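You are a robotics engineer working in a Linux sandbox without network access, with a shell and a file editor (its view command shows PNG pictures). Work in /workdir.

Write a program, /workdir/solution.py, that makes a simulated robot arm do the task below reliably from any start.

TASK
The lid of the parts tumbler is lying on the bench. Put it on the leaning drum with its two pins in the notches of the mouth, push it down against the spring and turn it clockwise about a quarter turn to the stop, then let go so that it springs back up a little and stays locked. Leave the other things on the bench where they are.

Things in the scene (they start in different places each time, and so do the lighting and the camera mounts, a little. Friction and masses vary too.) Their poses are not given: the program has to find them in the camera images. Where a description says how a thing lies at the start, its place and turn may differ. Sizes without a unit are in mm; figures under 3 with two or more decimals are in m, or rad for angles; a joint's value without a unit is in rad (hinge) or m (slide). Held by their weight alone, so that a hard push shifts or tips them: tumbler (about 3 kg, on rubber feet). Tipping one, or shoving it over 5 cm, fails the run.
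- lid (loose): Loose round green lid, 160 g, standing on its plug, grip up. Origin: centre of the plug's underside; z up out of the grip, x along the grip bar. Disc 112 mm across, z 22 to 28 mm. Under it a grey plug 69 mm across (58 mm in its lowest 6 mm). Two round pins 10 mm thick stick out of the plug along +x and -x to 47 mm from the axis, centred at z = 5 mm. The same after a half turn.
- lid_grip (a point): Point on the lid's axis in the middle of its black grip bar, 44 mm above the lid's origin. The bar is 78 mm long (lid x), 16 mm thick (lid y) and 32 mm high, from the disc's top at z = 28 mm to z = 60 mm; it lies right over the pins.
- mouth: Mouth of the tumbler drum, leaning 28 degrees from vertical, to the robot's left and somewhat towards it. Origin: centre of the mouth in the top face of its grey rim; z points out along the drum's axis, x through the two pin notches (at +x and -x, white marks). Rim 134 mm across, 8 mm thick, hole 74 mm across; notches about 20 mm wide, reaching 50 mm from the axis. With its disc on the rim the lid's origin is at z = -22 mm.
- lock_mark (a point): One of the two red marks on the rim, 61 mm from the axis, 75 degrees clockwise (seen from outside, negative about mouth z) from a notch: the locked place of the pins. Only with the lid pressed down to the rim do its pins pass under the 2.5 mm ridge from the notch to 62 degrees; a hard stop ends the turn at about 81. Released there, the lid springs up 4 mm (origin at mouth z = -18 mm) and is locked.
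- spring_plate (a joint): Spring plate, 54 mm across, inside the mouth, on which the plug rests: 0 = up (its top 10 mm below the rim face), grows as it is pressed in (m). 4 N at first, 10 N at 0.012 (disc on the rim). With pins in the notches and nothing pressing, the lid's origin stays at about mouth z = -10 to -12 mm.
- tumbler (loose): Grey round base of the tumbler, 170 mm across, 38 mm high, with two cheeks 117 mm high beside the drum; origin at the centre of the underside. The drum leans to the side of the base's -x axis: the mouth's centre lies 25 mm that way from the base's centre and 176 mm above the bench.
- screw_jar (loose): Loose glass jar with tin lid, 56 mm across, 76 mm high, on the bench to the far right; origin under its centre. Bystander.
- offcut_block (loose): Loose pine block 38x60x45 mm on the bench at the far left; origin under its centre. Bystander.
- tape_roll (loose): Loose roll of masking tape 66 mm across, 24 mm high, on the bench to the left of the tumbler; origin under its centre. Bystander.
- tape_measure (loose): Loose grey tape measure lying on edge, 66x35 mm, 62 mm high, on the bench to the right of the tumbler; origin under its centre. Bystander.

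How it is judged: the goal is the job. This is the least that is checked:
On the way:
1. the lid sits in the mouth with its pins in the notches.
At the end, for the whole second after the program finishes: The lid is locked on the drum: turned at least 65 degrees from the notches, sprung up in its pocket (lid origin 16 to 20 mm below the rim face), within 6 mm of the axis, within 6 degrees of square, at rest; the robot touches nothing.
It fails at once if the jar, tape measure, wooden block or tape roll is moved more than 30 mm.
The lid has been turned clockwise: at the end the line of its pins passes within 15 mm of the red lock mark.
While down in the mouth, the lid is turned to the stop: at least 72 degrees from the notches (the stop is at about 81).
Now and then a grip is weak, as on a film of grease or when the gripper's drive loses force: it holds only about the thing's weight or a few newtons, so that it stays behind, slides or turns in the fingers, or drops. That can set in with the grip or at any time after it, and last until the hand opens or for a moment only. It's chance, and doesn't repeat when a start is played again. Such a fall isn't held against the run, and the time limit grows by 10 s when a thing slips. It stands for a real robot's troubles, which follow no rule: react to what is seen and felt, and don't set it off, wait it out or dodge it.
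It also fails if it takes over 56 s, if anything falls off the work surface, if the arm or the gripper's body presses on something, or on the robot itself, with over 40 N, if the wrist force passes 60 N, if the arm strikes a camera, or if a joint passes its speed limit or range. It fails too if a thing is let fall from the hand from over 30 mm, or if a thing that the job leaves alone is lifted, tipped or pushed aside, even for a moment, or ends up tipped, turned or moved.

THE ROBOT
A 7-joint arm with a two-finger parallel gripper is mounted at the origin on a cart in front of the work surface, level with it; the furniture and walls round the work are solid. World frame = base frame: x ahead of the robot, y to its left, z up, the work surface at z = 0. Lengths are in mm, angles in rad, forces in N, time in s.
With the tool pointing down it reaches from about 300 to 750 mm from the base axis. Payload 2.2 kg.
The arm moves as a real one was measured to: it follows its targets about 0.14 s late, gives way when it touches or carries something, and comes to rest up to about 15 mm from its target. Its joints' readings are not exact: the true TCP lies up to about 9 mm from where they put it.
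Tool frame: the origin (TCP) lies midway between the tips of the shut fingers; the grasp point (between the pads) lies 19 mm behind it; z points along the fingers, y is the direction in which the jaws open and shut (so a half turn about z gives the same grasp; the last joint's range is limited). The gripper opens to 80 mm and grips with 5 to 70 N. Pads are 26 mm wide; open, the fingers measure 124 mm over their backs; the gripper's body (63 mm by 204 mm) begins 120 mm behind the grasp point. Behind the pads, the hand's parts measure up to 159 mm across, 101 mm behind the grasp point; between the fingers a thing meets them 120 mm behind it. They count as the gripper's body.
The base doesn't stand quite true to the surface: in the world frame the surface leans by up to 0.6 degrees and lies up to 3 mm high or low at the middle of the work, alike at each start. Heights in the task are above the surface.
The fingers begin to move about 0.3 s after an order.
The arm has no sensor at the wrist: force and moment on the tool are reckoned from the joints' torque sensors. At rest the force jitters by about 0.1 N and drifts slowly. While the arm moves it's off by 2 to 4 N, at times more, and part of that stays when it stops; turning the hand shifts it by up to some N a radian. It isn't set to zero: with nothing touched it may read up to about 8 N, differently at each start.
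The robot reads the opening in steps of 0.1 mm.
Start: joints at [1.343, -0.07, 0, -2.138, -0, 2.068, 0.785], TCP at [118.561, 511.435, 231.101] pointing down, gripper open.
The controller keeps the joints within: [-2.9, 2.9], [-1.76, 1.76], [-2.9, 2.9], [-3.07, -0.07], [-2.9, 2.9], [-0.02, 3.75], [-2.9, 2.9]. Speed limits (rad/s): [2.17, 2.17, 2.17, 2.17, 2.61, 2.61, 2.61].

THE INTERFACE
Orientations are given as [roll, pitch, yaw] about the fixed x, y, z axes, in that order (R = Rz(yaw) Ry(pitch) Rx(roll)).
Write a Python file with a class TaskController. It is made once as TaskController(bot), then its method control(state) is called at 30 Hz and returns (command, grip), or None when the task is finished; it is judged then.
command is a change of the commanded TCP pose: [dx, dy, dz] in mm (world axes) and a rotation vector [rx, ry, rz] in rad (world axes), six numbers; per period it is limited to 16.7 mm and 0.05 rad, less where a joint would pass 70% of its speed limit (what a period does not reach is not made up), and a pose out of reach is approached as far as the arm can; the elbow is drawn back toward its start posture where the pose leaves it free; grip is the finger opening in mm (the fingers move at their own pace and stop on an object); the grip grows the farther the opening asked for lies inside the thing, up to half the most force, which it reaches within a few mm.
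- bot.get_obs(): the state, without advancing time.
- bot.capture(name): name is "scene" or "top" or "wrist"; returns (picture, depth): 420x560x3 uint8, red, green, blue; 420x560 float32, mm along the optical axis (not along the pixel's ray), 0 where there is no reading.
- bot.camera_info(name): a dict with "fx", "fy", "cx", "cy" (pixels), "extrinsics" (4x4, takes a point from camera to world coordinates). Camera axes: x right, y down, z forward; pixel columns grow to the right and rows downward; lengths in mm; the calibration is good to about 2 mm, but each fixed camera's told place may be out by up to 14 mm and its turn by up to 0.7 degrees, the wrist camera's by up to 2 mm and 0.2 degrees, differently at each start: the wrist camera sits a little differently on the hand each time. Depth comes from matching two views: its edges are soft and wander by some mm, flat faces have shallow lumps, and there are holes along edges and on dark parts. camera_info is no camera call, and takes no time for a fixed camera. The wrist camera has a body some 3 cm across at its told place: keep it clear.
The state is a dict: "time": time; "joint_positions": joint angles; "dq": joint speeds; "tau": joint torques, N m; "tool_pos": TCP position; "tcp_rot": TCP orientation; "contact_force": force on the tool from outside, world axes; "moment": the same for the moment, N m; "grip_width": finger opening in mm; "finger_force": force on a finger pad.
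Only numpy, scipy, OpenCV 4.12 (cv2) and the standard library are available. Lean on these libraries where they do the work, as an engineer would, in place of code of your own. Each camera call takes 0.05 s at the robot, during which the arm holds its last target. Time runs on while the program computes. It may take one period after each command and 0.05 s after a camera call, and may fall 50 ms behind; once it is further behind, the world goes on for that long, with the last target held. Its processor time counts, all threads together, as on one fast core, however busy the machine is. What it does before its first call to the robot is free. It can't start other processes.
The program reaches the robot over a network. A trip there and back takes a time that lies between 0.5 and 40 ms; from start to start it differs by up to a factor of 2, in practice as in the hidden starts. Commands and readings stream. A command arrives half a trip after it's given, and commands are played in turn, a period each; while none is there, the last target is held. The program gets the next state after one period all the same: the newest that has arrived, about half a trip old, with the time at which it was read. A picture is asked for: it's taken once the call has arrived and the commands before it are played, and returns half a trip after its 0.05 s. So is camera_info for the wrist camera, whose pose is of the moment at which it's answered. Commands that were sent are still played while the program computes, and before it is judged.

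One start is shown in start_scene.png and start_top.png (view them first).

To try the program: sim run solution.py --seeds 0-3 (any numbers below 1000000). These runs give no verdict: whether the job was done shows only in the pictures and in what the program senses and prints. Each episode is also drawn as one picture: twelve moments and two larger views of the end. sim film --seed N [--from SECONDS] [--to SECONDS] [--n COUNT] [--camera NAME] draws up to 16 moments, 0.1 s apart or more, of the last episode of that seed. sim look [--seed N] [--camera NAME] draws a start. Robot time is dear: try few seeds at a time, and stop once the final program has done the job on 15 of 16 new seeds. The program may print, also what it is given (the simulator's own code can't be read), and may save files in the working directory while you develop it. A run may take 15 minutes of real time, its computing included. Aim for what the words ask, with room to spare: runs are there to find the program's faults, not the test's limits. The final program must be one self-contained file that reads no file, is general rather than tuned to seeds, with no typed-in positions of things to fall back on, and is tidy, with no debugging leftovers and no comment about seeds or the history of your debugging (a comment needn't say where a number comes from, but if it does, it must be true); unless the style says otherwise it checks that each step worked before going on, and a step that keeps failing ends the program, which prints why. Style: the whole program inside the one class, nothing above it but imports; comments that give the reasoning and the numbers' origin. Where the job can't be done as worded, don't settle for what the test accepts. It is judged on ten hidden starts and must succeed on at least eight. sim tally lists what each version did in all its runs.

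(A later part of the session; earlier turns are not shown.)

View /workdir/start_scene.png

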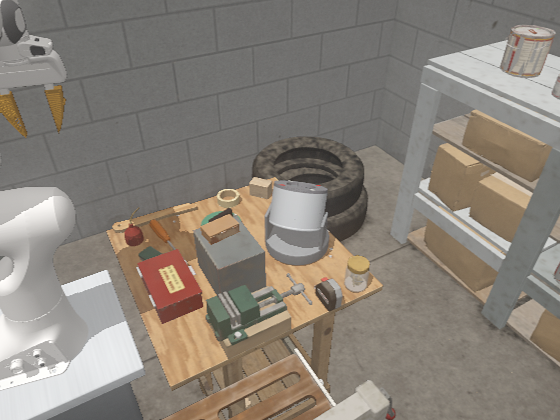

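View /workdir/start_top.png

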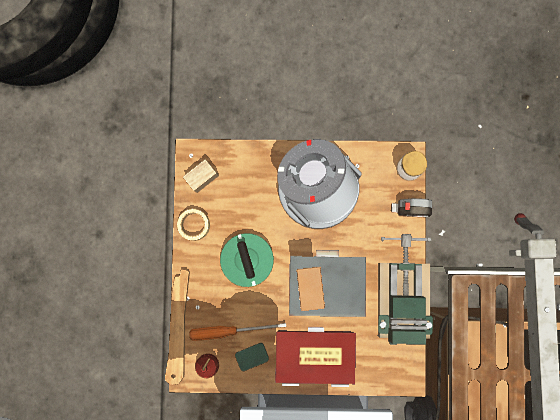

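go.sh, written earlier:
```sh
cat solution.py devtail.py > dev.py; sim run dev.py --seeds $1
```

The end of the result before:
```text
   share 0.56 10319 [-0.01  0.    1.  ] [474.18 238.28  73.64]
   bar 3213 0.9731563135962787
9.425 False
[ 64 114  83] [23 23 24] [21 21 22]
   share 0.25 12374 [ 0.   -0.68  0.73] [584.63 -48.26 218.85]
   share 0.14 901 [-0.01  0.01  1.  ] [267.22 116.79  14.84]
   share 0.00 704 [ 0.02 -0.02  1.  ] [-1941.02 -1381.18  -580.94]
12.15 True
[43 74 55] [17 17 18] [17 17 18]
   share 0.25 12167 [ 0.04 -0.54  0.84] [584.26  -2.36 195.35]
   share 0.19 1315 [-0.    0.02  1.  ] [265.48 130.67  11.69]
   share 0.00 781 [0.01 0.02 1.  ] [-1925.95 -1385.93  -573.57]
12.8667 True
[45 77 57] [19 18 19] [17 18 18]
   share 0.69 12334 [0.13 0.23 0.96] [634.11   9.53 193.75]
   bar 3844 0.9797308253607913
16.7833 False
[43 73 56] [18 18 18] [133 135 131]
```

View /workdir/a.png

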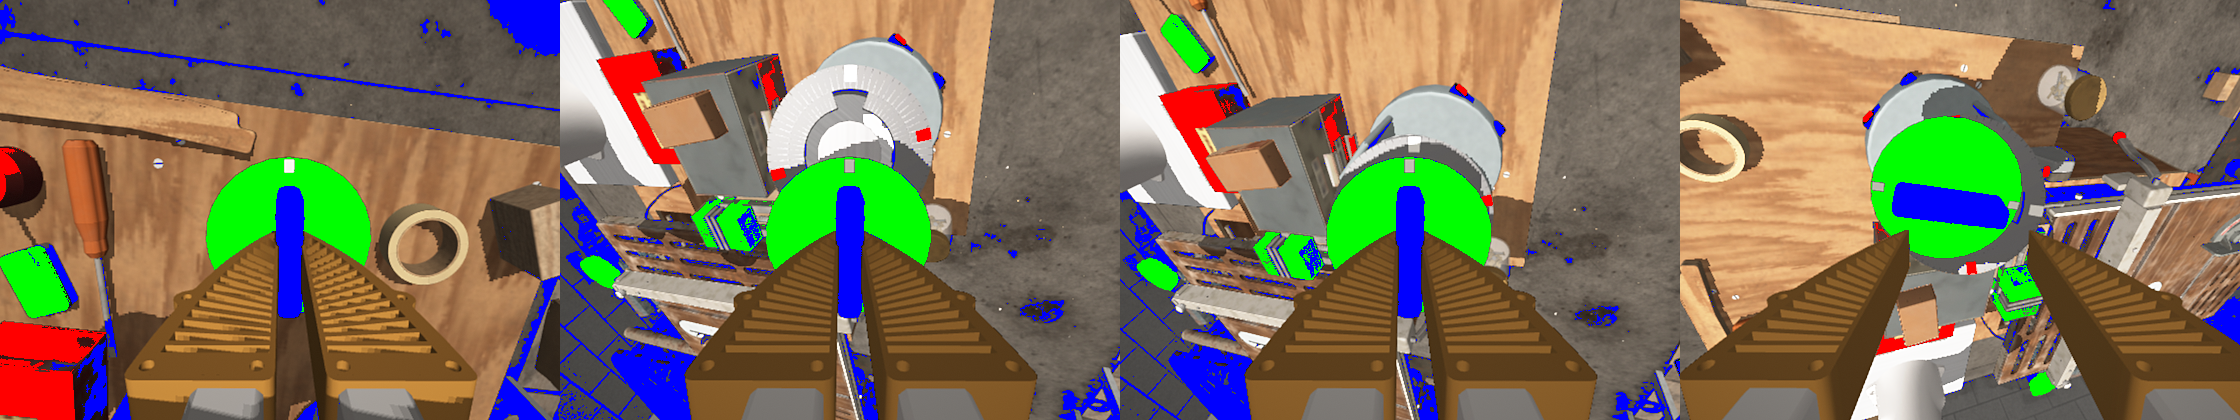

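```bash
cd /workdir; python3 - <<'E'
s=open('solution.py').read()
a=s.index('    def find_lid(self, view):')
s=s[:a]+'''    def find_lid(self, view):
        """The lid's pose from its green disc and black bar, or None if it isn't seen grip up."""
        green = view.green.astype(np.uint8)
        # The bar may cut the disc in two, so nearby patches count as one.
        _, labels, stats, _ = cv2.connectedComponentsWithStats(cv2.dilate(green, np.ones((5, 5))))
        outline = green > cv2.erode(green, cv2.getStructuringElement(cv2.MORPH_CROSS, (3, 3)))
        best, best_score = None, 0.0
        for label in 1 + np.argsort(-stats[1:, cv2.CC_STAT_AREA])[:3]:
            patch = labels == label
            face = patch & view.green & view.valid
            if face.sum() < 300:
                continue
            # Green things far behind the lid may touch it in the picture.
            points, pixel = view.points[face], np.median(view.pixel[face])
            points = points[np.linalg.norm(points - np.median(points, axis=0), axis=1) < 90]
            if len(points) < 300:
                continue
            origin, normal = self.fit_plane(points)
            disc = self.frame(origin, np.cross(normal, (1, 0, 0)), normal)
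            edge = (self.on_plane(view, patch & outline, origin, normal) - origin) @ disc[:3, :2]
            centre, share = self.fit_disc(edge, max(1.2, pixel))
            centre = origin + disc[:3, :2] @ centre
            # The other green things, such as the vice, are not flat or not round.
            flat = np.mean((np.abs((points - centre) @ normal) < 3.5 * pixel)
                           & (np.linalg.norm(points - centre, axis=1) < self.DISC_RADIUS + 4))
            if share < 0.35 or flat < 0.6 or share * flat < best_score:
                continue
            # The bar's silhouette, cast on the plane at half its height, is longest along it.
            middle = centre + 16 * normal
            bar = self.on_plane(view, view.black, middle, normal) - middle
            bar = bar[np.linalg.norm(bar, axis=1) < 48]
            if len(bar) * pixel ** 2 < 500:
                continue
            along = np.linalg.svd(bar - bar.mean(axis=0), full_matrices=False)[2][0]
            best = self.frame(centre - self.DISC_TOP * normal, along, normal)
            best_score = share * flat
        return best

    def measure_hold(self):
        """Sees how the lid sits in the fingers; says whether it has slipped since the last look."""
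        for _ in range(3):
            view = self.look("wrist")
            lid = self.find_lid(view)
            if lid is not None:
                break
        else:
            raise self.Setback("the lid is not seen in the hand")
        lid = self.mount @ np.linalg.inv(view.eye) @ lid
        if np.linalg.norm(lid[:3, 3] - (0, 0, self.GRASP_Z)) > 40:
            self.hold = None
            raise self.Setback("the lid is not in the hand")
        # The flat pads line the bar up with the tool's x axis.
        before, self.hold = self.hold, np.linalg.inv(self.frame(lid[:3, 3], (1, 0, 0), lid[:3, 2]))
        slip = np.zeros(6) if before is None else self.twist(before, self.hold)
        return np.linalg.norm(slip[:3]) > 3 or np.linalg.norm(slip[3:]) > np.radians(4)

    def remeasure_mouth(self, view):
        """Updates the mouth's pose if the view shows it; returns the change, or None."""
        mouth = self.find_mouth(view)
        if mouth is None:
            return None
        mouth = self.aligned(mouth, self.mouth[:3, 0])
        change, self.mouth = np.linalg.inv(self.mouth) @ mouth, mouth
        return change

    # ----------------------------------------------------------------- motion

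    def holding(self):
        """Whether the fingers' opening fits the bar; the soft pads give by about 2 mm."""
        return abs(self.state["grip_width"] - (self.BAR_THICKNESS - 1)) < 4

    def tick(self):
        """One period, with the checks that hold throughout a step."""
        yield
        if not self.guarded:
            return
        if np.linalg.norm(self.force) > self.BUMP_FORCE:
            raise self.Setback(f"the hand met {np.linalg.norm(self.force):.0f} N")
        if self.hold is not None and not self.holding():
            raise self.Setback(f"the grip gave way, to {self.state['grip_width']:.1f} mm")

    def wait(self, seconds):
        for _ in range(round(seconds / self.DT)):
            yield from self.tick()

    def move(self, *goals, speed=200.0, last_speed=None):
        """Moves through poses; each leg starts a little before the last ends, rounding corners."""
        legs, start, begin = [], self.ref, 0.0
        speeds = [speed] * (len(goals) - 1) + [last_speed or speed]
        for goal, speed in zip(goals, speeds):
            twist = self.twist(start, goal)
            distance, angle = np.linalg.norm(twist[:3]), np.linalg.norm(twist[3:])
            # Means of 0.75 rad/s and 200 mm/s keep the peaks under the limits for one period,
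            # and the square root keeps the acceleration under 1 m/s^2.
            time = max(distance / speed, angle / 0.75, np.sqrt(distance / 170), 0.3)
            legs.append((twist, begin, time))
            start, end, begin = goal, begin + time, begin + time - 0.3
        start = self.ref
        for t in np.arange(self.DT, end + self.DT, self.DT):
            self.ref = start
            for twist, begin, time in legs:
                s = np.clip((t - begin) / time, 0, 1)
                self.ref = self.moved(self.ref, s ** 3 * (10 - 15 * s + 6 * s * s) * twist)
            yield from self.tick()

    def settle(self, tolerance, patience=1.5):
        """Waits until the TCP stays this near (mm) to the reference; 1 mm goes with 0.6 degrees."""
        good = 0
        for _ in range(round(patience / self.DT)):
            yield from self.tick()
            error = self.twist(self.tool, self.ref)
            miss = max(np.linalg.norm(error[:3]), 100 * np.linalg.norm(error[3:]))
            good = good + 1 if miss < tolerance else 0
            if good == 4:
                return

    def raised(self, pose, z):
        return self.moved(pose, np.r_[0, 0, max(z - pose[2, 3], 0), 0, 0, 0])

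    def travel(self, goal):
        """Takes the hand to a pose, passing over the drum's top and all that is lower."""
        # The rim's top edge is 31 mm over its centre, and a held lid hangs below the TCP.
        z = self.mouth[2, 3] + (65 if self.hold is None else 85)
        if np.linalg.norm(goal[:2, 3] - self.ref[:2, 3]) < 70:
            yield from self.move(goal)
        else:
            yield from self.move(self.raised(self.ref, z), self.raised(goal, z), goal)
        yield from self.settle(4.0, 0.8)

    def push(self, z, force, turn, offset, speed=35.0):
        """One period of pushing the lid in with a force; returns the lid's new target height."""
        z -= np.clip(4.0 * (force - self.force @ self.mouth[:3, 2]), -speed, speed) * self.DT
        self.ref = self.mouth @ self.turned(turn, (*offset, z)) @ self.hold
        yield from self.tick()
        return z

    # ------------------------------------------------------------------ steps

    def survey_mouth(self):
        """Measures the mouth from over it, drawn back so that no finger hides a red mark."""
        for _ in range(3):
            back = 55 if self.hold is None else 75
            yield from self.travel(self.facing(self.mouth, 58, -back))
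            change = self.remeasure_mouth(self.look("wrist"))
            if change is None:
                self.mouth = self.mouth @ self.pose((-15, 0, 10))
            # Had the hand stood much farther forward, a finger might have cut into a mark.
            elif change[0, 3] > -25 and change[0, 0] > 0.95:
                return
        raise self.Setback("the wrist camera does not find the mouth")

    def search_lid(self):
        """Looks for a lost lid: from where the hand is, then with the arm out of the way."""
        for camera, retreat in (("wrist", False), ("top", False), ("top", True), ("scene", False)):
            if retreat:
                yield from self.travel(self.home)
            lid = self.find_lid(self.look(camera))
            if lid is not None and lid[2, 3] > -40 and lid[2, 2] > np.cos(np.radians(50)):
                return lid
        raise self.Setback("the lid is nowhere to be seen with its grip up")

    def inspect_lid(self, guess):
        """Measures a lid that is not held, from close by, and the mouth too if it's near."""
        on_drum = self.seat(guess).off < 60 and self.seat(guess).z > -40
        if on_drum:
            # The wrist has room for turns from 45 degrees before the notches to 135 after.
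            middle = self.mouth @ self.turned(np.pi / 4)
            guess = self.aligned(guess, middle[:3, 0])
            yield from self.travel(self.facing(guess, 85, -30))
        else:
            guess = self.within_wrist_range(guess)
            yield from self.travel(self.facing(guess, 105, -15))
        view = self.look("wrist")
        lid = self.find_lid(view)
        if lid is None or np.linalg.norm(lid[:3, 3] - guess[:3, 3]) > 70:
            raise self.Setback("the lid is not where it was expected")
        if on_drum and self.seat(lid).inside:
            self.remeasure_mouth(view)
        return self.aligned(lid, guess[:3, 0])

    def grasp(self, lid):
        self.grip = self.OPENING
        yield from self.move(self.facing(lid, 68), self.facing(lid, self.GRASP_Z), last_speed=35)
        yield from self.settle(2.0, 1.0)
        if np.linalg.norm(self.twist(self.tool, self.ref)[:3]) > 10:
            raise self.Setback("the hand does not get to the bar")
        self.grip = 0.0
        widths = deque(maxlen=5)
        for _ in range(round(2 / self.DT)):
            yield from self.tick()
            widths.append(self.state["grip_width"])
            if max(widths) < self.OPENING - 10 and np.ptp(widths) < 0.3:
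                break
        if not self.holding():
            raise self.Setback(f"the fingers closed to {widths[-1]:.1f} mm, not on the bar")
        if self.state["finger_force"] < self.WEAK_GRIP:
            raise self.Setback(f"the grip has only {self.state['finger_force']:.0f} N")
        self.measure_hold()

    def carry(self):
        """Lifts the lid and brings it to just over the mouth, pins over the notches."""
        lid = self.held_lid() @ self.pose((0, 0, 25))
        yield from self.move(lid @ self.hold, speed=50)
        yield from self.wait(0.1)
        if self.measure_hold() or self.state["finger_force"] < self.WEAK_GRIP:
            raise self.Setback("the lid slips in the fingers")
        # From 30 mm over the rim's plane a straight line clears the rim, and from the height
        # of the mouth it clears everything else on the bench.
        z = lid[2, 3] + (30 - self.seat(lid).z) / self.mouth[2, 2]
        z = np.clip(z, self.mouth[2, 3] + 10, self.mouth[2, 3] + 90)
        yield from self.move(self.raised(lid, z) @ self.hold,
                             self.mouth @ self.pose((0, 0, 25)) @ self.hold)

    def insert(self):
        """Lowers the lid until its pins are in the notches and its plug is in the hole."""
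        axis = self.mouth[:3, 2]
        for attempt in range(3):
            if attempt:
                self.say("the lid did not go in; measuring again")
                self.soft = np.zeros((3, 3))
                yield from self.move(self.mouth @ self.pose((0, 0, 25)) @ self.hold)
                yield from self.survey_mouth()
                yield from self.move(self.mouth @ self.pose((0, 0, 25)) @ self.hold)
            self.measure_hold()
            z = 6.0
            for _ in range(3):
                yield from self.move(self.mouth @ self.pose((0, 0, z)) @ self.hold, speed=30)
                yield from self.settle(1.2, 1.2)
                if not self.measure_hold():
                    break
            self.tare()
            self.soft = np.outer(axis, axis)
            search = 0.0
            for _ in range(round(4.5 / self.DT)):
                # Caught on the rim, the lid is led round a widening spiral until it drops in.
                seat = self.seat(self.held_lid())
                if seat.z > -9 and self.force @ axis > 8:
                    search += self.DT
                # The fingers could have got this deep by sliding down the bar, so look.
                if seat.z < -13:
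                    self.measure_hold()
                    if self.seat(self.held_lid()).z < -11:
                        return
                offset = min(2.5 * search, 6) * np.array([np.cos(6 * search), np.sin(6 * search)])
                z = yield from self.push(z, 13, 0.05 * np.sin(4 * search), offset, speed=25)
        raise self.Setback("the lid does not go into the mouth")

    def lock(self):
        """Presses the lid down to the rim and turns it to the stop."""
        axis = self.mouth[:3, 2]
        # From here on the hole guides the lid, and the servo must not fight it.
        self.soft = np.eye(3)
        local = np.linalg.inv(self.mouth) @ self.ref @ np.linalg.inv(self.hold)
        offset, z = local[:2, 3], local[2, 3]
        turn = self.seat(self.held_lid()).turn
        for _ in range(round(3 / self.DT)):
            z = yield from self.push(z, self.PRESS_FORCE, turn, offset)
            if (self.force @ axis > self.PRESS_FORCE - 3
                    and self.seat(self.held_lid()).z < self.PRESSED_Z + 3):
                break
        else:
            raise self.Setback("the lid does not go down to the rim")
        # The stop shows as a rise in the moment, and in the bar prying the pads apart. It is
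        # met slowly, since about 1 N m is enough to spin the tumbler on its feet.
        start, loads = self.moment @ axis, deque(maxlen=20)
        while True:
            reached = self.seat(self.held_lid()).turn
            loads.append((self.moment @ axis, self.state["grip_width"]))
            moment, prying = np.subtract(loads[-1], np.median(loads, axis=0))
            if reached > self.STOP_ANGLE - np.radians(4) and (moment > 0.3 or prying > 0.25):
                break
            if reached > self.STOP_ANGLE + np.radians(4):
                break
            if self.moment @ axis - start > 1.2 or turn - reached > np.radians(15):
                raise self.Setback(f"the lid sticks at {np.degrees(reached):.0f} degrees")
            turn += self.DT * np.clip(3 * (self.MARK_ANGLE - turn), 0.12, 0.6)
            z = yield from self.push(z, self.PRESS_FORCE, turn, offset)
        self.say(f"the hand has turned {np.degrees(reached):.1f} degrees")
        self.turned_home = True

    def set_down(self):
        """Stands a lid that is still held where it stood at first, to take it afresh."""
        spot = self.aligned(self.spot, self.held_lid()[:3, 0])
        if np.linalg.norm(self.held_lid()[:2, 3] - spot[:2, 3]) > 30:
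            yield from self.move(self.ref @ self.pose((0, 0, -25)))
            yield from self.travel(self.within_wrist_range(spot) @ self.pose((0, 0, 35)) @ self.hold)
            spot = self.within_wrist_range(spot)
        yield from self.move(spot @ self.hold, speed=40)
        yield from self.settle(2.0, 0.5)

    def let_go(self):
        """Takes the load off the lid, opens the hand and draws it back; says where the lid is."""
        self.guarded = False
        lid = None if self.hold is None else self.held_lid()
        # Bringing the reference back to the hand unloads the arm; the lid then springs up
        # 4 mm, and a turn back of 1.5 degrees relaxes the pads.
        yield from self.move(self.tool @ self.turned(np.radians(1.5), (0, 0, -4)))
        self.soft = np.zeros((3, 3))
        if lid is not None and not self.seat(lid).inside:
            if self.holding():
                yield from self.set_down()
                lid = self.held_lid()
            else:
                lid = None
        self.hold = None
        self.grip = 80.0
        for _ in range(round(1.5 / self.DT)):
            yield from self.tick()
            if self.state["grip_width"] > 40:
                break
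        yield from self.move(self.ref @ self.pose((0, 0, -42)))
        self.tare()
        self.guarded = True
        return lid

    def is_locked(self, lid):
        seat = self.seat(lid)
        self.say(f"lid at {seat.z:.1f} mm, {seat.off:.1f} mm off the axis, tilted "
                 f"{np.degrees(seat.tilt):.1f} and turned {np.degrees(seat.turn):.1f} degrees")
        return (seat.inside and abs(seat.z - self.LOCKED_Z) < 2 and seat.tilt < np.radians(4)
                and seat.turn > self.MARK_ANGLE)

    def run(self):
        self.home = self.tool.copy()
        self.mount = np.linalg.inv(self.tool) @ self.bot.camera_info("wrist")["extrinsics"]
        for _ in range(5):
            view = self.look("top")
            self.mouth, lid = self.find_mouth(view), self.find_lid(view)
            if self.mouth is not None:
                break
        else:
            self.say("giving up: the top camera does not find the drum's mouth")
            return
        surveyed = False
        for _ in range(self.ATTEMPTS):
            try:
                if not surveyed:
                    yield from self.survey_mouth()
                    surveyed = True
                if lid is None:
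                    lid = yield from self.search_lid()
                lid = yield from self.inspect_lid(lid)
                seat = self.seat(lid)
                if seat.inside and self.is_locked(lid) and self.turned_home:
                    self.say("done: the lid is locked")
                    return
                if self.spot is None:
                    self.spot = lid
                yield from self.grasp(lid)
                # Only the rim over its pins keeps a loose lid deeper than about -12 mm.
                if seat.inside and seat.z < -15:
                    self.tare()
                else:
                    yield from self.carry()
                    yield from self.insert()
                yield from self.lock()
            except self.Setback as setback:
                self.say(setback)
            lid = (yield from self.let_go()) if self.grip < 80 else None
        self.say(f"giving up: the lid is not locked after {self.ATTEMPTS} attempts")
'''
s=s.replace('''    ATTEMPTS = 6
''','''    WEAK_GRIP = 15.0           # a sound grip reads 35 N
    ATTEMPTS = 7
''')
s=s.replace('''        self.free_axis = None           # in contact, force rules along this axis
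        self.slack = 0.0                # in contact, errors this small (mm) are left alone
''','''        self.soft = np.zeros((3, 3))    # projects on the directions in which contact rules
        self.guarded = True
''').replace('''        self.at_stop = False
''','''        self.spot = None                # where the lid stood at first
        self.turned_home = False
''')
a=s.index('        change, pull = error');b=s.index('        return command, self.grip')
s=s[:a]+'''        change, pull = error - self.error, error.copy()
        self.error = error
        for part in (change, pull):
            part[:3] -= self.soft @ part[:3]
        # In fast moves most of the error is lag, which must not wind the integral up.
        speed = np.linalg.norm(self.twist(self.past[0], self.ref)[:3]) / (self.LAG * self.DT)
        pull = np.r_[self.limited(pull[:3], 6.0), self.limited(pull[3:], 0.02)]
        pull /= 1 + (speed / 80) ** 2
        command = self.twist(before, self.ref) + self.KP * change + self.KI * self.DT * pull
'''+s[b:]
s=s.replace('''    def within_wrist_range(self, frame):
        """Of a frame and its half turn, the one whose x axis points to the arm's left.

        The last joint is then between -2.4 and 0.8 rad, and has room for the clockwise turn.
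        """
        left = np.cross((0, 0, 1), frame[:3, 3])
        return frame if frame[:3, 0] @ left > 0 else frame @ self.turned(np.pi)
''','''    def aligned(self, frame, direction):
        """Lid and mouth are the same after a half turn: picks the x axis nearer a direction."""
        return frame if frame[:3, 0] @ direction > 0 else frame @ self.turned(np.pi)

    def within_wrist_range(self, frame):
        """With x to the arm's left, joint 7 is at -2.4 to 0.8 rad, with room for the turn."""
        return self.aligned(frame, np.cross((0, 0, 1), frame[:3, 3]))
''')
s=s.replace('def seat(self, lid, mouth=None):','def seat(self, lid):').replace('np.linalg.inv(self.mouth if mouth is None else mouth) @ lid','np.linalg.inv(self.mouth) @ lid')
s=s.replace('np.maximum(red, green) < 70','np.maximum(red, green) < 60')
open('solution.py','w').write(s)
E
cat > t1.py <<'E'
import pickle,glob,numpy as np,time,sys
from solution import TaskController as T
np.set_printoptions(precision=2,suppress=True,linewidth=150)
class B:
    def capture(s,n):return s.c[1],s.c[2]
    def camera_info(s,n):return s.c[3]
b=B();t=T(b)
cs=[[n,*pickle.load(open(f,'rb'))[n]] for f in sorted(glob.glob('data/p_*')) for n in ('top','scene')]
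for f in sorted(glob.glob('data/r_*.pkl')): cs+=pickle.load(open(f,'rb'))[1]
for c in cs:
    b.c=c;t0=time.time();v=t.look(c[0]);m=t.find_mouth(v);l=t.find_lid(v)
    f=lambda p:None if p is None else '%s %s'%(p[:3,3].round(),p[:3,0])
    print(c[0],'%.2f'%(time.time()-t0),'M',f(m),' L',f(l))
E
python3 t1.py
```

```text
top 0.09 M [609. -42. 186.] [-0.33  0.86 -0.38]  L [428. 152.   9.] [-0.28  0.96 -0.01]
scene 0.03 M None  L None
top 0.06 M [597. 127. 171.] [-0.57  0.73 -0.37]  L [407. 193.  -3.] [-0.89  0.46  0.01]
scene 0.03 M None  L None
top 0.06 M [634.  -9. 180.] [ 0.09  0.92 -0.38]  L [503. 237.   5.] [-0.72 -0.7   0.03]
scene 0.02 M None  L None
top 0.06 M [620.  -2. 184.] [ 0.02  0.92 -0.4 ]  L [480. 223.   7.] [-0.13  0.99  0.  ]
scene 0.04 M None  L [462. 227.   3.] [ 0.07 -1.    0.06]
top 0.05 M [597. 127. 172.] [-0.56  0.74 -0.37]  L [408. 193.  -3.] [-0.89  0.46 -0.01]
wrist 0.05 M [611. 101. 181.] [-0.56  0.73 -0.38]  L None
wrist 0.05 M [611. 100. 182.] [-0.56  0.74 -0.38]  L None
top 0.06 M [620.  -2. 185.] [ 0.01  0.92 -0.39]  L [480. 223.   8.] [-0.13  0.99  0.  ]
wrist 0.05 M [610. -15. 181.] [ 0.04  0.92 -0.38]  L None
top 0.05 M [609. -42. 186.] [-0.33  0.87 -0.38]  L [429. 152.   9.] [-0.28  0.96 -0.03]
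wrist 0.04 M [611. -40. 181.] [-0.32  0.86 -0.38]  L None
top 0.05 M [620.  -2. 185.] [ 0.01  0.92 -0.39]  L [480. 223.   8.] [-0.13  0.99  0.  ]
wrist 0.05 M [610. -15. 181.] [ 0.04  0.92 -0.38]  L None
wrist 0.04 M None  L [475. 211.   1.] [ 0.12 -0.99  0.01]
wrist 0.04 M None  L [475. 212.   1.] [ 0.13 -0.99  0.01]
wrist 0.04 M None  L [479. 215.  46.] [ 0.13 -0.99  0.  ]
wrist 0.06 M [611. -15. 180.] [ 0.03  0.92 -0.38]  L [616. -55. 225.] [ 0.03  0.93 -0.38]
wrist 0.04 M None  L [614.  -4. 197.] [ 0.02  0.92 -0.39]
wrist 0.04 M None  L [620.   2. 168.] [-0.13 -0.96  0.25]
top 0.05 M [597. 127. 172.] [-0.56  0.74 -0.37]  L [408. 193.  -3.] [-0.89  0.46 -0.01]
wrist 0.06 M [611. 101. 181.] [-0.56  0.73 -0.38]  L None
wrist 0.05 M [611. 100. 182.] [-0.56  0.74 -0.38]  L None
wrist 0.04 M None  L [422. 167.   2.] [ 0.89 -0.46  0.01]
wrist 0.04 M None  L [424. 164.   2.] [ 0.89 -0.45  0.01]
wrist 0.04 M None  L [423. 165.  45.] [ 0.9  -0.45  0.01]
wrist 0.06 M [610. 102. 182.] [-0.56  0.73 -0.38]  L [642.  71. 227.] [ 0.57 -0.73  0.39]
wrist 0.04 M None  L [607. 116. 197.] [ 0.57 -0.72  0.38]
wrist 0.04 M None  L [611. 106. 188.] [ 0.57 -0.73  0.38]
wrist 0.06 M [611. 101. 181.] [-0.49  0.78 -0.38]  L [610.  92. 166.] [-0.76 -0.55  0.35]
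```

```bash
cd /workdir; sed -i 's/lid = (yield from self.let_go()) if self.grip < 80 else None/lid = yield from self.let_go()/' solution.py; sh go.sh 0-3
```

```text
seed 0: ran (25.66 s)
  peaks (forces smoothed over 0.04 s; joint_speed as a share of its limit): {'wrist_N': 17.88, 'joint_speed': 0.74}
  printed:
    [ 10.3 s]   hold [ 0.5 -0.6 32.3] n [-0.  0.] w 13.9 ff 35.0
    [ 11.0 s]   hold [ 0.6 -0.8 32.3] n [-0.1  0.1] w 13.9 ff 35.0
    [ 13.2 s]   hold [ 0.9 -0.6 32.4] n [-0.1  0.1] w 13.9 ff 35.0
    [ 15.1 s]   hold [ 1.  -0.7 32.4] n [-0.1  0.1] w 13.9 ff 35.0
    [ 16.4 s]   hold [ 0.9 -0.6 32.3] n [0.  0.1] w 13.9 ff 35.0
    [ 21.6 s] the hand has turned 82.0 degrees
    [ 24.3 s] lid at -18.0 mm, 1.3 mm off the axis, tilted 0.1 and turned 79.5 degrees
    [ 24.3 s] done: the lid is locked
    data/r_1799215016823178.pkl
seed 1: ran (24.36 s, 0.07 s of it while the program computed)
  peaks (forces smoothed over 0.04 s; joint_speed as a share of its limit): {'wrist_N': 18.69, 'joint_speed': 0.71}
  printed:
    [  9.2 s]   hold [ 0.7 -2.2 32.4] n [-0.1  0.2] w 13.9 ff 35.0
    [  9.9 s]   hold [ 0.6 -2.5 32.4] n [-0.   0.1] w 13.9 ff 35.0
    [ 11.8 s]   hold [ 0.7 -2.5 32.4] n [0.1 0.1] w 13.9 ff 35.0
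    [ 13.7 s]   hold [ 0.8 -2.6 32.5] n [-0.1  0.1] w 13.9 ff 35.0
    [ 15.1 s]   hold [ 0.9 -2.8 32.4] n [-0.1  0.1] w 13.9 ff 35.0
    [ 20.0 s] the hand has turned 82.1 degrees
    [ 22.9 s] lid at -18.0 mm, 1.0 mm off the axis, tilted 0.1 and turned 79.4 degrees
    [ 22.9 s] done: the lid is locked
    data/r_1799215016401511.pkl
seed 2: ran (32.23 s, 0.11 s of it while the program computed)
  peaks (forces smoothed over 0.04 s; joint_speed as a share of its limit): {'wrist_N': 19.1, 'joint_speed': 0.73}
  printed:
    [ 10.2 s]   hold [-0.3 -0.8 32.5] n [-0.1 -0.1] w 13.9 ff 35.0
    [ 10.9 s]   hold [-0.9 -0.8 60.1] n [ 0.2 -0. ] w 11.8 ff 13.2
    [ 10.9 s] the lid slips in the fingers
    [ 16.6 s]   hold [ 1.1 -0.5 32.4] n [-0.  -0.2] w 13.9 ff 35.0
    [ 17.4 s]   hold [ 1.1 -0.7 32.4] n [-0.  -0.1] w 13.9 ff 35.0
    [ 19.4 s]   hold [ 1.2 -0.6 32.5] n [-0.1 -0.1] w 13.9 ff 35.0
    [ 21.4 s]   hold [ 1.4 -1.  32.5] n [-0.1 -0.1] w 13.9 ff 35.0
    [ 22.8 s]   hold [ 1.3 -0.7 32.4] n [-0. -0.] w 13.9 ff 35.0
    [ 28.0 s] the hand has turned 84.5 degrees
    [ 30.7 s] lid at -18.0 mm, 0.6 mm off the axis, tilted 0.1 and turned 79.6 degrees
    [ 30.7 s] done: the lid is locked
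    data/r_1799215016591953.pkl
seed 3: ran (25.17 s)
  peaks (forces smoothed over 0.04 s; joint_speed as a share of its limit): {'wrist_N': 19.37, 'joint_speed': 0.6}
  printed:
    [  9.8 s]   hold [-0.2 -1.1 32.3] n [ 0.2 -0. ] w 13.9 ff 35.0
    [ 10.5 s]   hold [-0.1 -1.2 32.3] n [0.1 0. ] w 13.9 ff 35.0
    [ 12.6 s]   hold [-0.  -1.2 32.4] n [0.1 0. ] w 13.9 ff 35.0
    [ 14.5 s]   hold [-0.1 -1.1 32.3] n [0.2 0.1] w 13.9 ff 35.0
    [ 15.8 s]   hold [ 0.  -1.2 32.3] n [0.1 0.2] w 13.9 ff 35.0
    [ 20.9 s] the hand has turned 82.1 degrees
    [ 23.8 s] lid at -18.1 mm, 1.1 mm off the axis, tilted 0.1 and turned 81.5 degrees
    [ 23.8 s] done: the lid is locked
    data/r_1799215016455057.pkl
seed 0 drawn, picture: /workdir/pics/film_15_0.png
seed 1 drawn, picture: /workdir/pics/film_15_1.png
seed 2 drawn, picture: /workdir/pics/film_15_2.png
seed 3 drawn, picture: /workdir/pics/film_15_3.png
4 run
```

```bash
cd /workdir; python3 v6.py data/r_1799215016591953.pkl 6; cp a.png c.png;  python3 v6.py data/r_1799215016401511.pkl 6
```

View /workdir/a.png

View /workdir/c.png

View /workdir/pics/film_15_2.png

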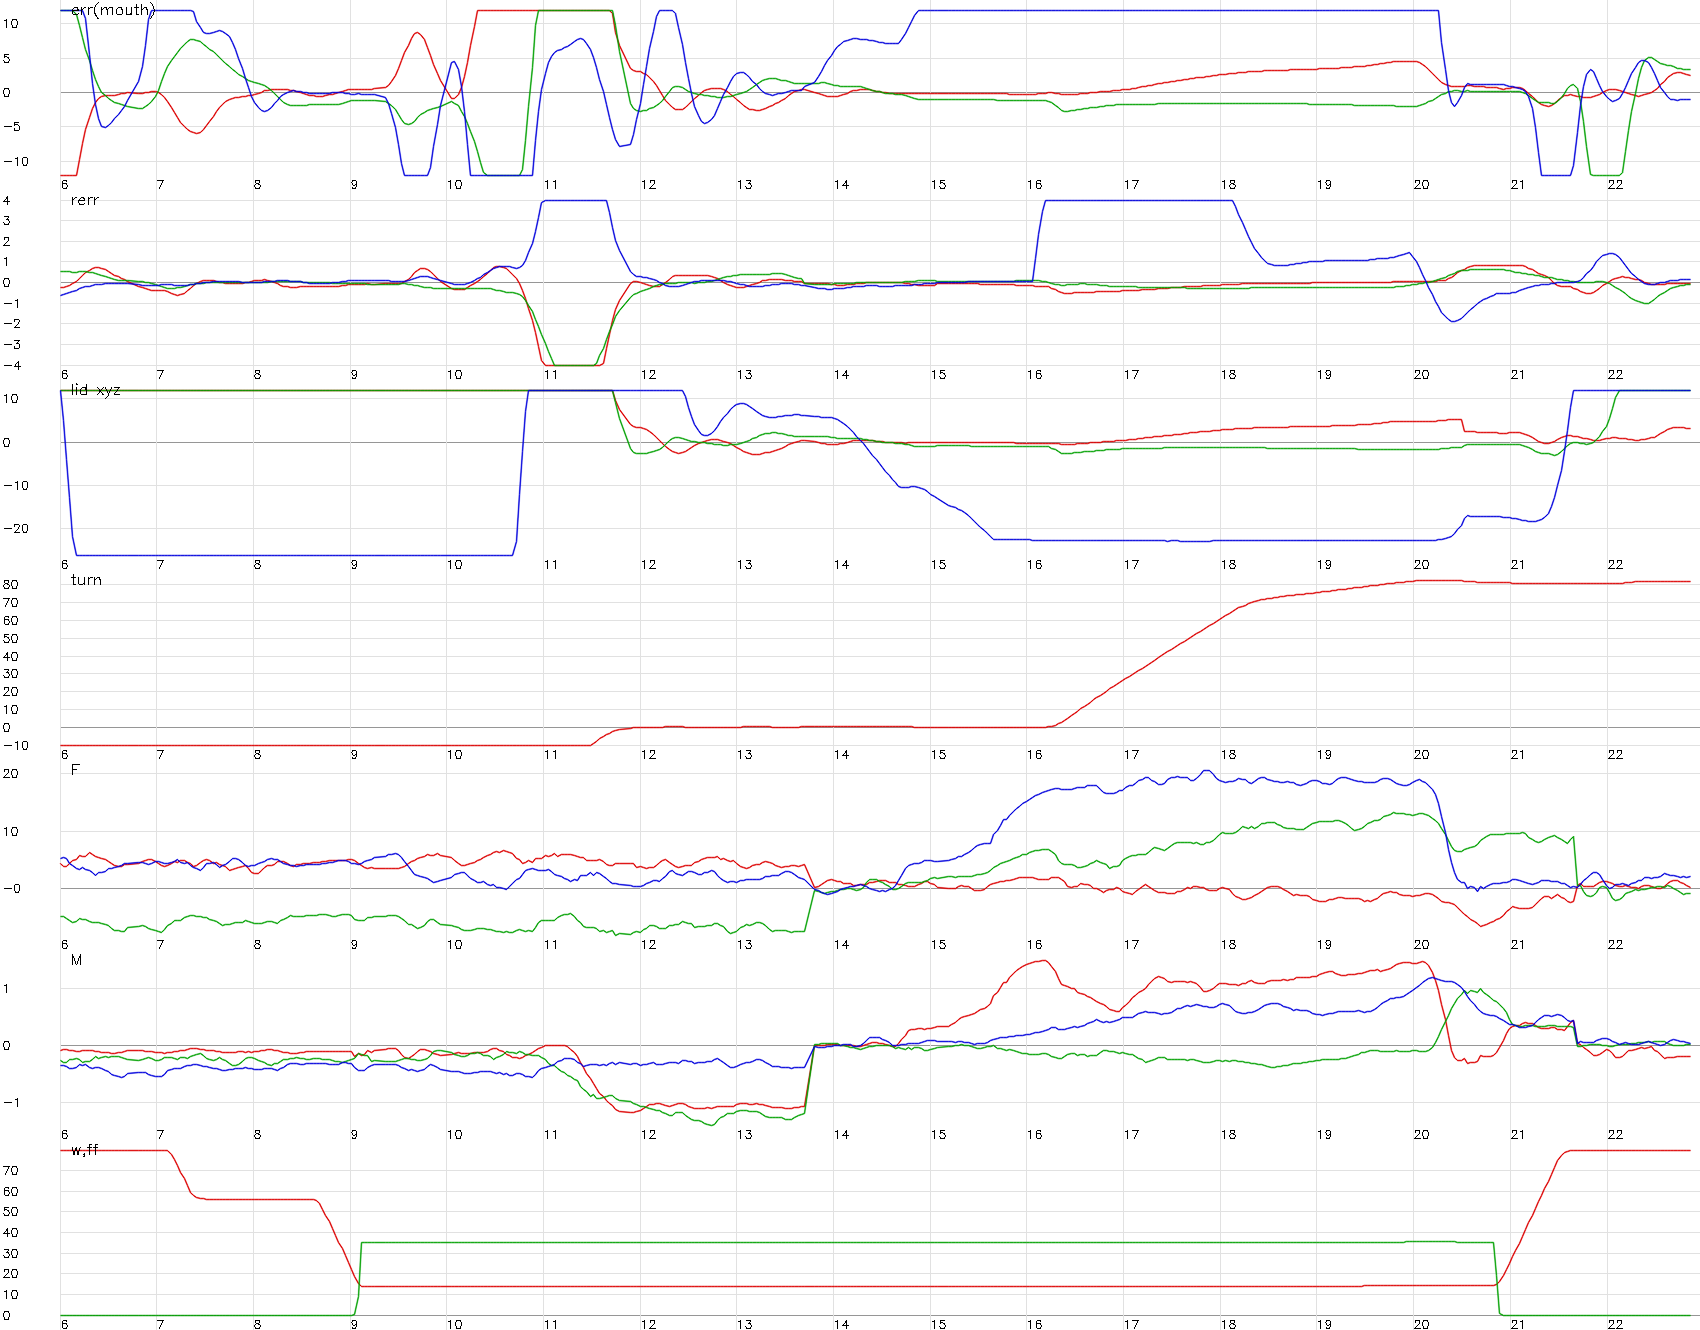

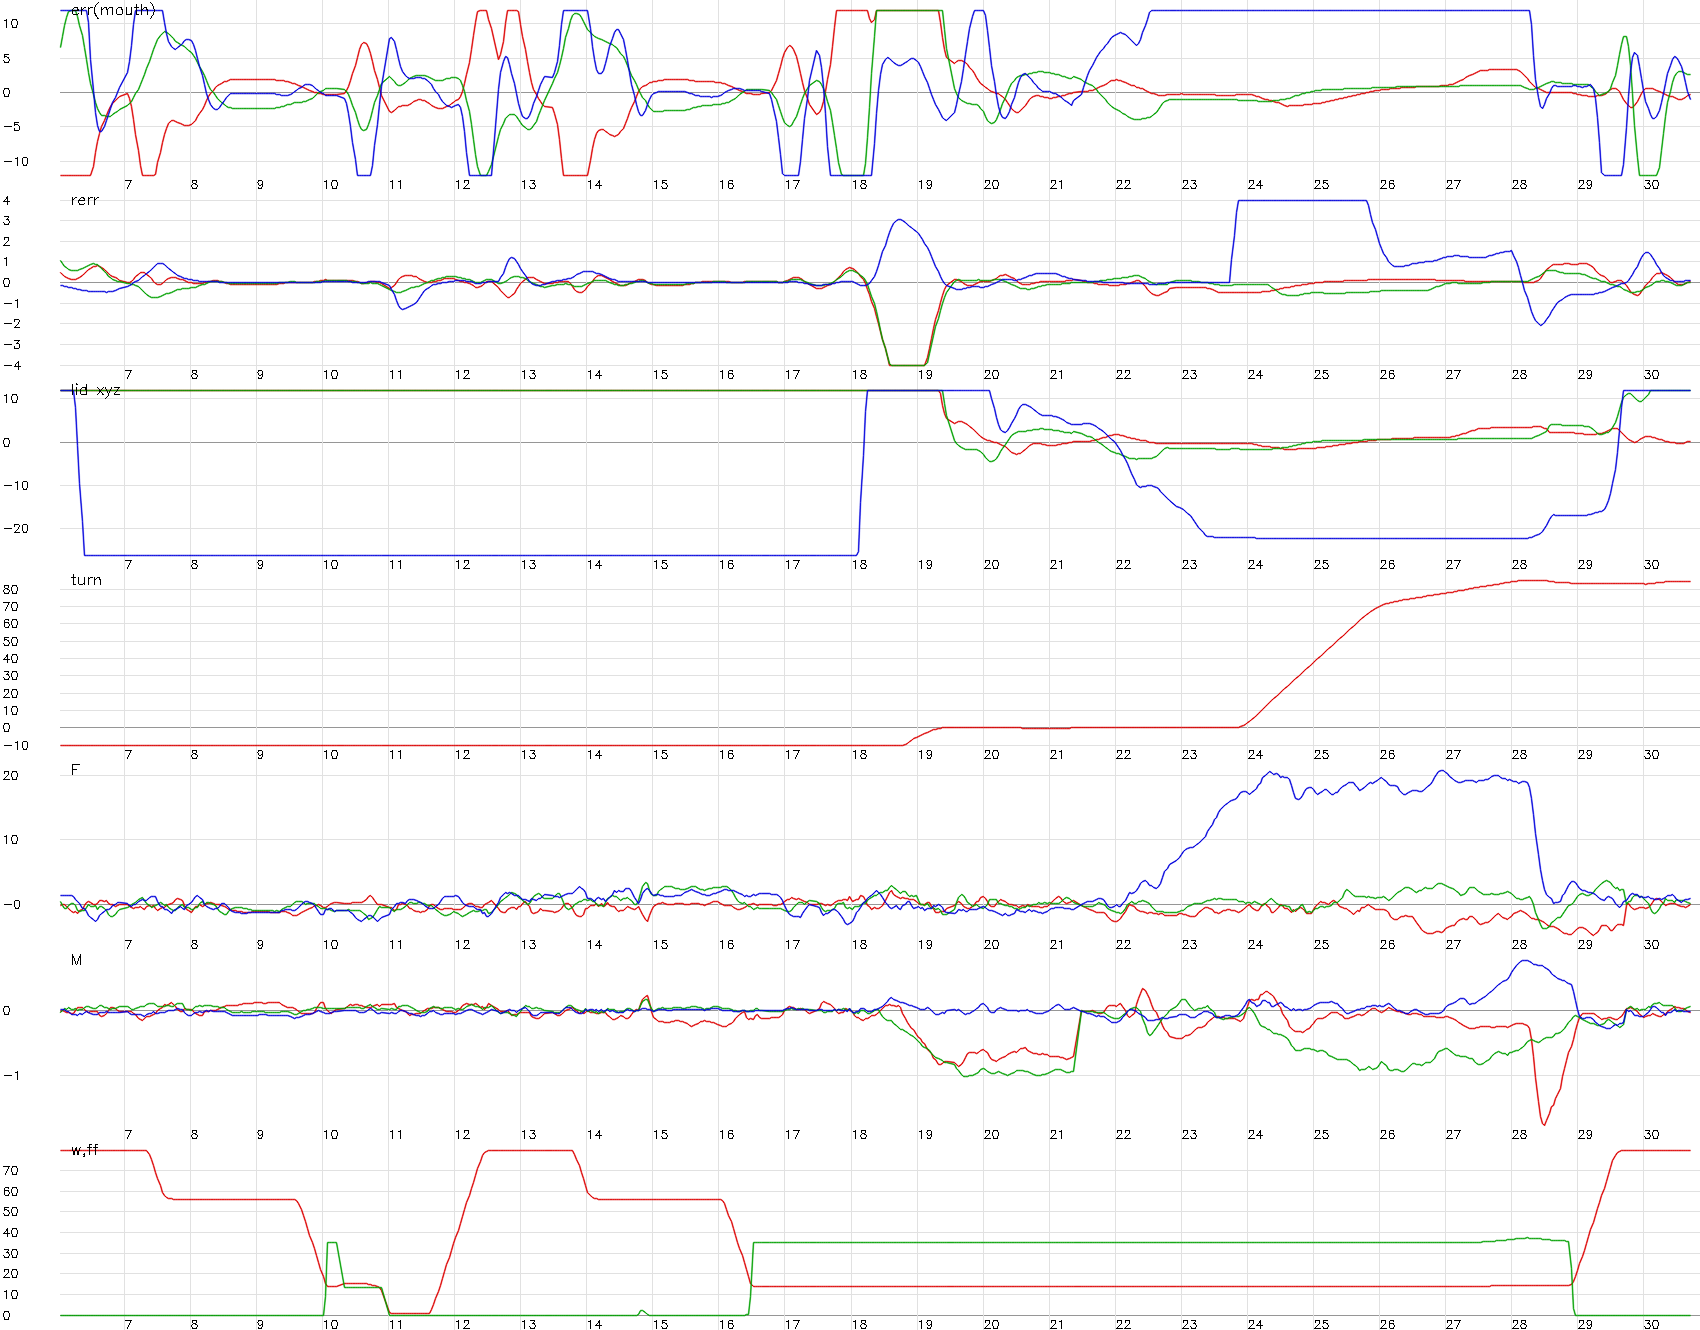

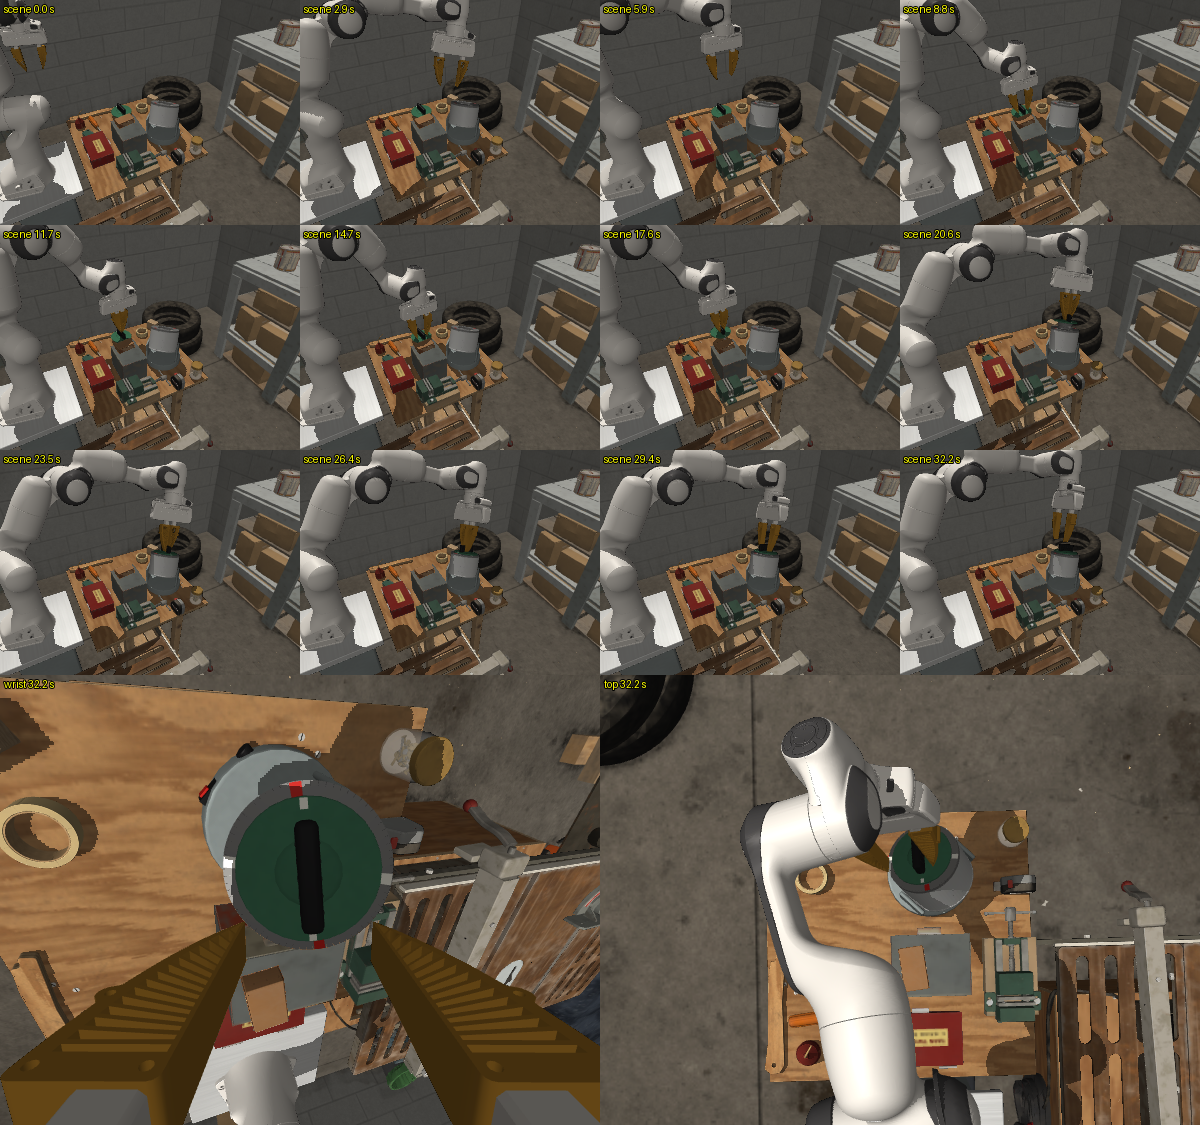

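```bash
cd /workdir; cat > id.py <<'E'
import pickle,glob,numpy as np
from scipy.optimize import least_squares
from scipy.spatial.transform import Rotation as Rot
np.set_printoptions(precision=2,suppress=True)
def step(x,v,u,p):
    w,z,f=p
    for _ in range(4):
        h=1/120;v=v+h*(w*w*(u-x)-2*z*w*v); v=np.sign(v)*max(abs(v)-h*w*w*f,0);x+=h*v
    return x,v
for f in sorted(glob.glob('data/r_1799215016*')):
    log,caps=pickle.load(open(f,'rb'))
    ms=[l['mouth'] for l in log]
    from solution import TaskController as T
    class B:
        def capture(s,n):return caps[-1][1:3]
        def camera_info(s,n):return caps[-1][3]
    t=T(B());d=np.linalg.inv(ms[-1])@t.find_mouth(t.look('wrist'));print('mouth change',d[:3,3],np.degrees(Rot.from_matrix(d[:3,:3]).as_rotvec()))
    L=log[130:400];U=np.array([l['acc'][:3] for l in L]);X=np.array([l['tool'][:3,3] for l in L])
    for ax in range(3):
        best=None
        for D in (1,2,3):
            def r(p):
                x,v=X[D,ax],0;o=[]
                for k in range(D,len(L)):
                    x,v=step(x,v,U[k-D,ax]+log[0]['tool'][ax,3]+p[3],p[:3]);o.append(x-X[k,ax])
                return o
            s=least_squares(r,[12,.7,3,0],diff_step=1e-2,loss='soft_l1')
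            if best is None or s.cost<best[0]:best=(round(s.cost),D,s.x)
        print(ax,best)
E
python3 id.py
```

```text
mouth change [ 4.26 -0.84  0.32] [-0.02 -0.17 -0.06]
0 (230, 3, array([10.67,  0.9 ,  3.5 ,  0.86]))
1 (303, 3, array([14.35,  0.4 ,  3.28, -0.31]))
2 (668, 3, array([ 8.82,  0.5 ,  5.94, -4.56]))
mouth change [2.43 0.21 1.01] [-0.09 -0.15 -0.01]
0 (201, 3, array([8.32, 0.69, 2.88, 1.15]))
1 (122, 2, array([11.07,  0.64,  4.24,  1.22]))
2 (415, 2, array([ 7.86,  0.53,  5.32, -4.11]))
mouth change [3.19 1.47 0.28] [ 0.1  -0.1  -0.47]
0 (348, 3, array([ 6.49,  0.71,  4.09, 10.83]))
1 (222, 1, array([  9.12,   0.69,   3.47, -12.05]))
2 (170, 2, array([ 8.24,  0.54,  5.11, -2.39]))
mouth change [ 2.76  2.66 -1.62] [ 0.07 -0.15  0.13]
0 (352, 2, array([ 5.68,  0.69,  4.2 , 11.53]))
1 (530, 1, array([ 12.55,   0.83,   8.89, -24.35]))
2 (314, 2, array([ 7.81,  0.53,  4.88, -4.95]))
scipy/optimize/_lsq/least_squares.py:235: RuntimeWarning: overflow encountered in square
  z = (f / f_scale) ** 2
```

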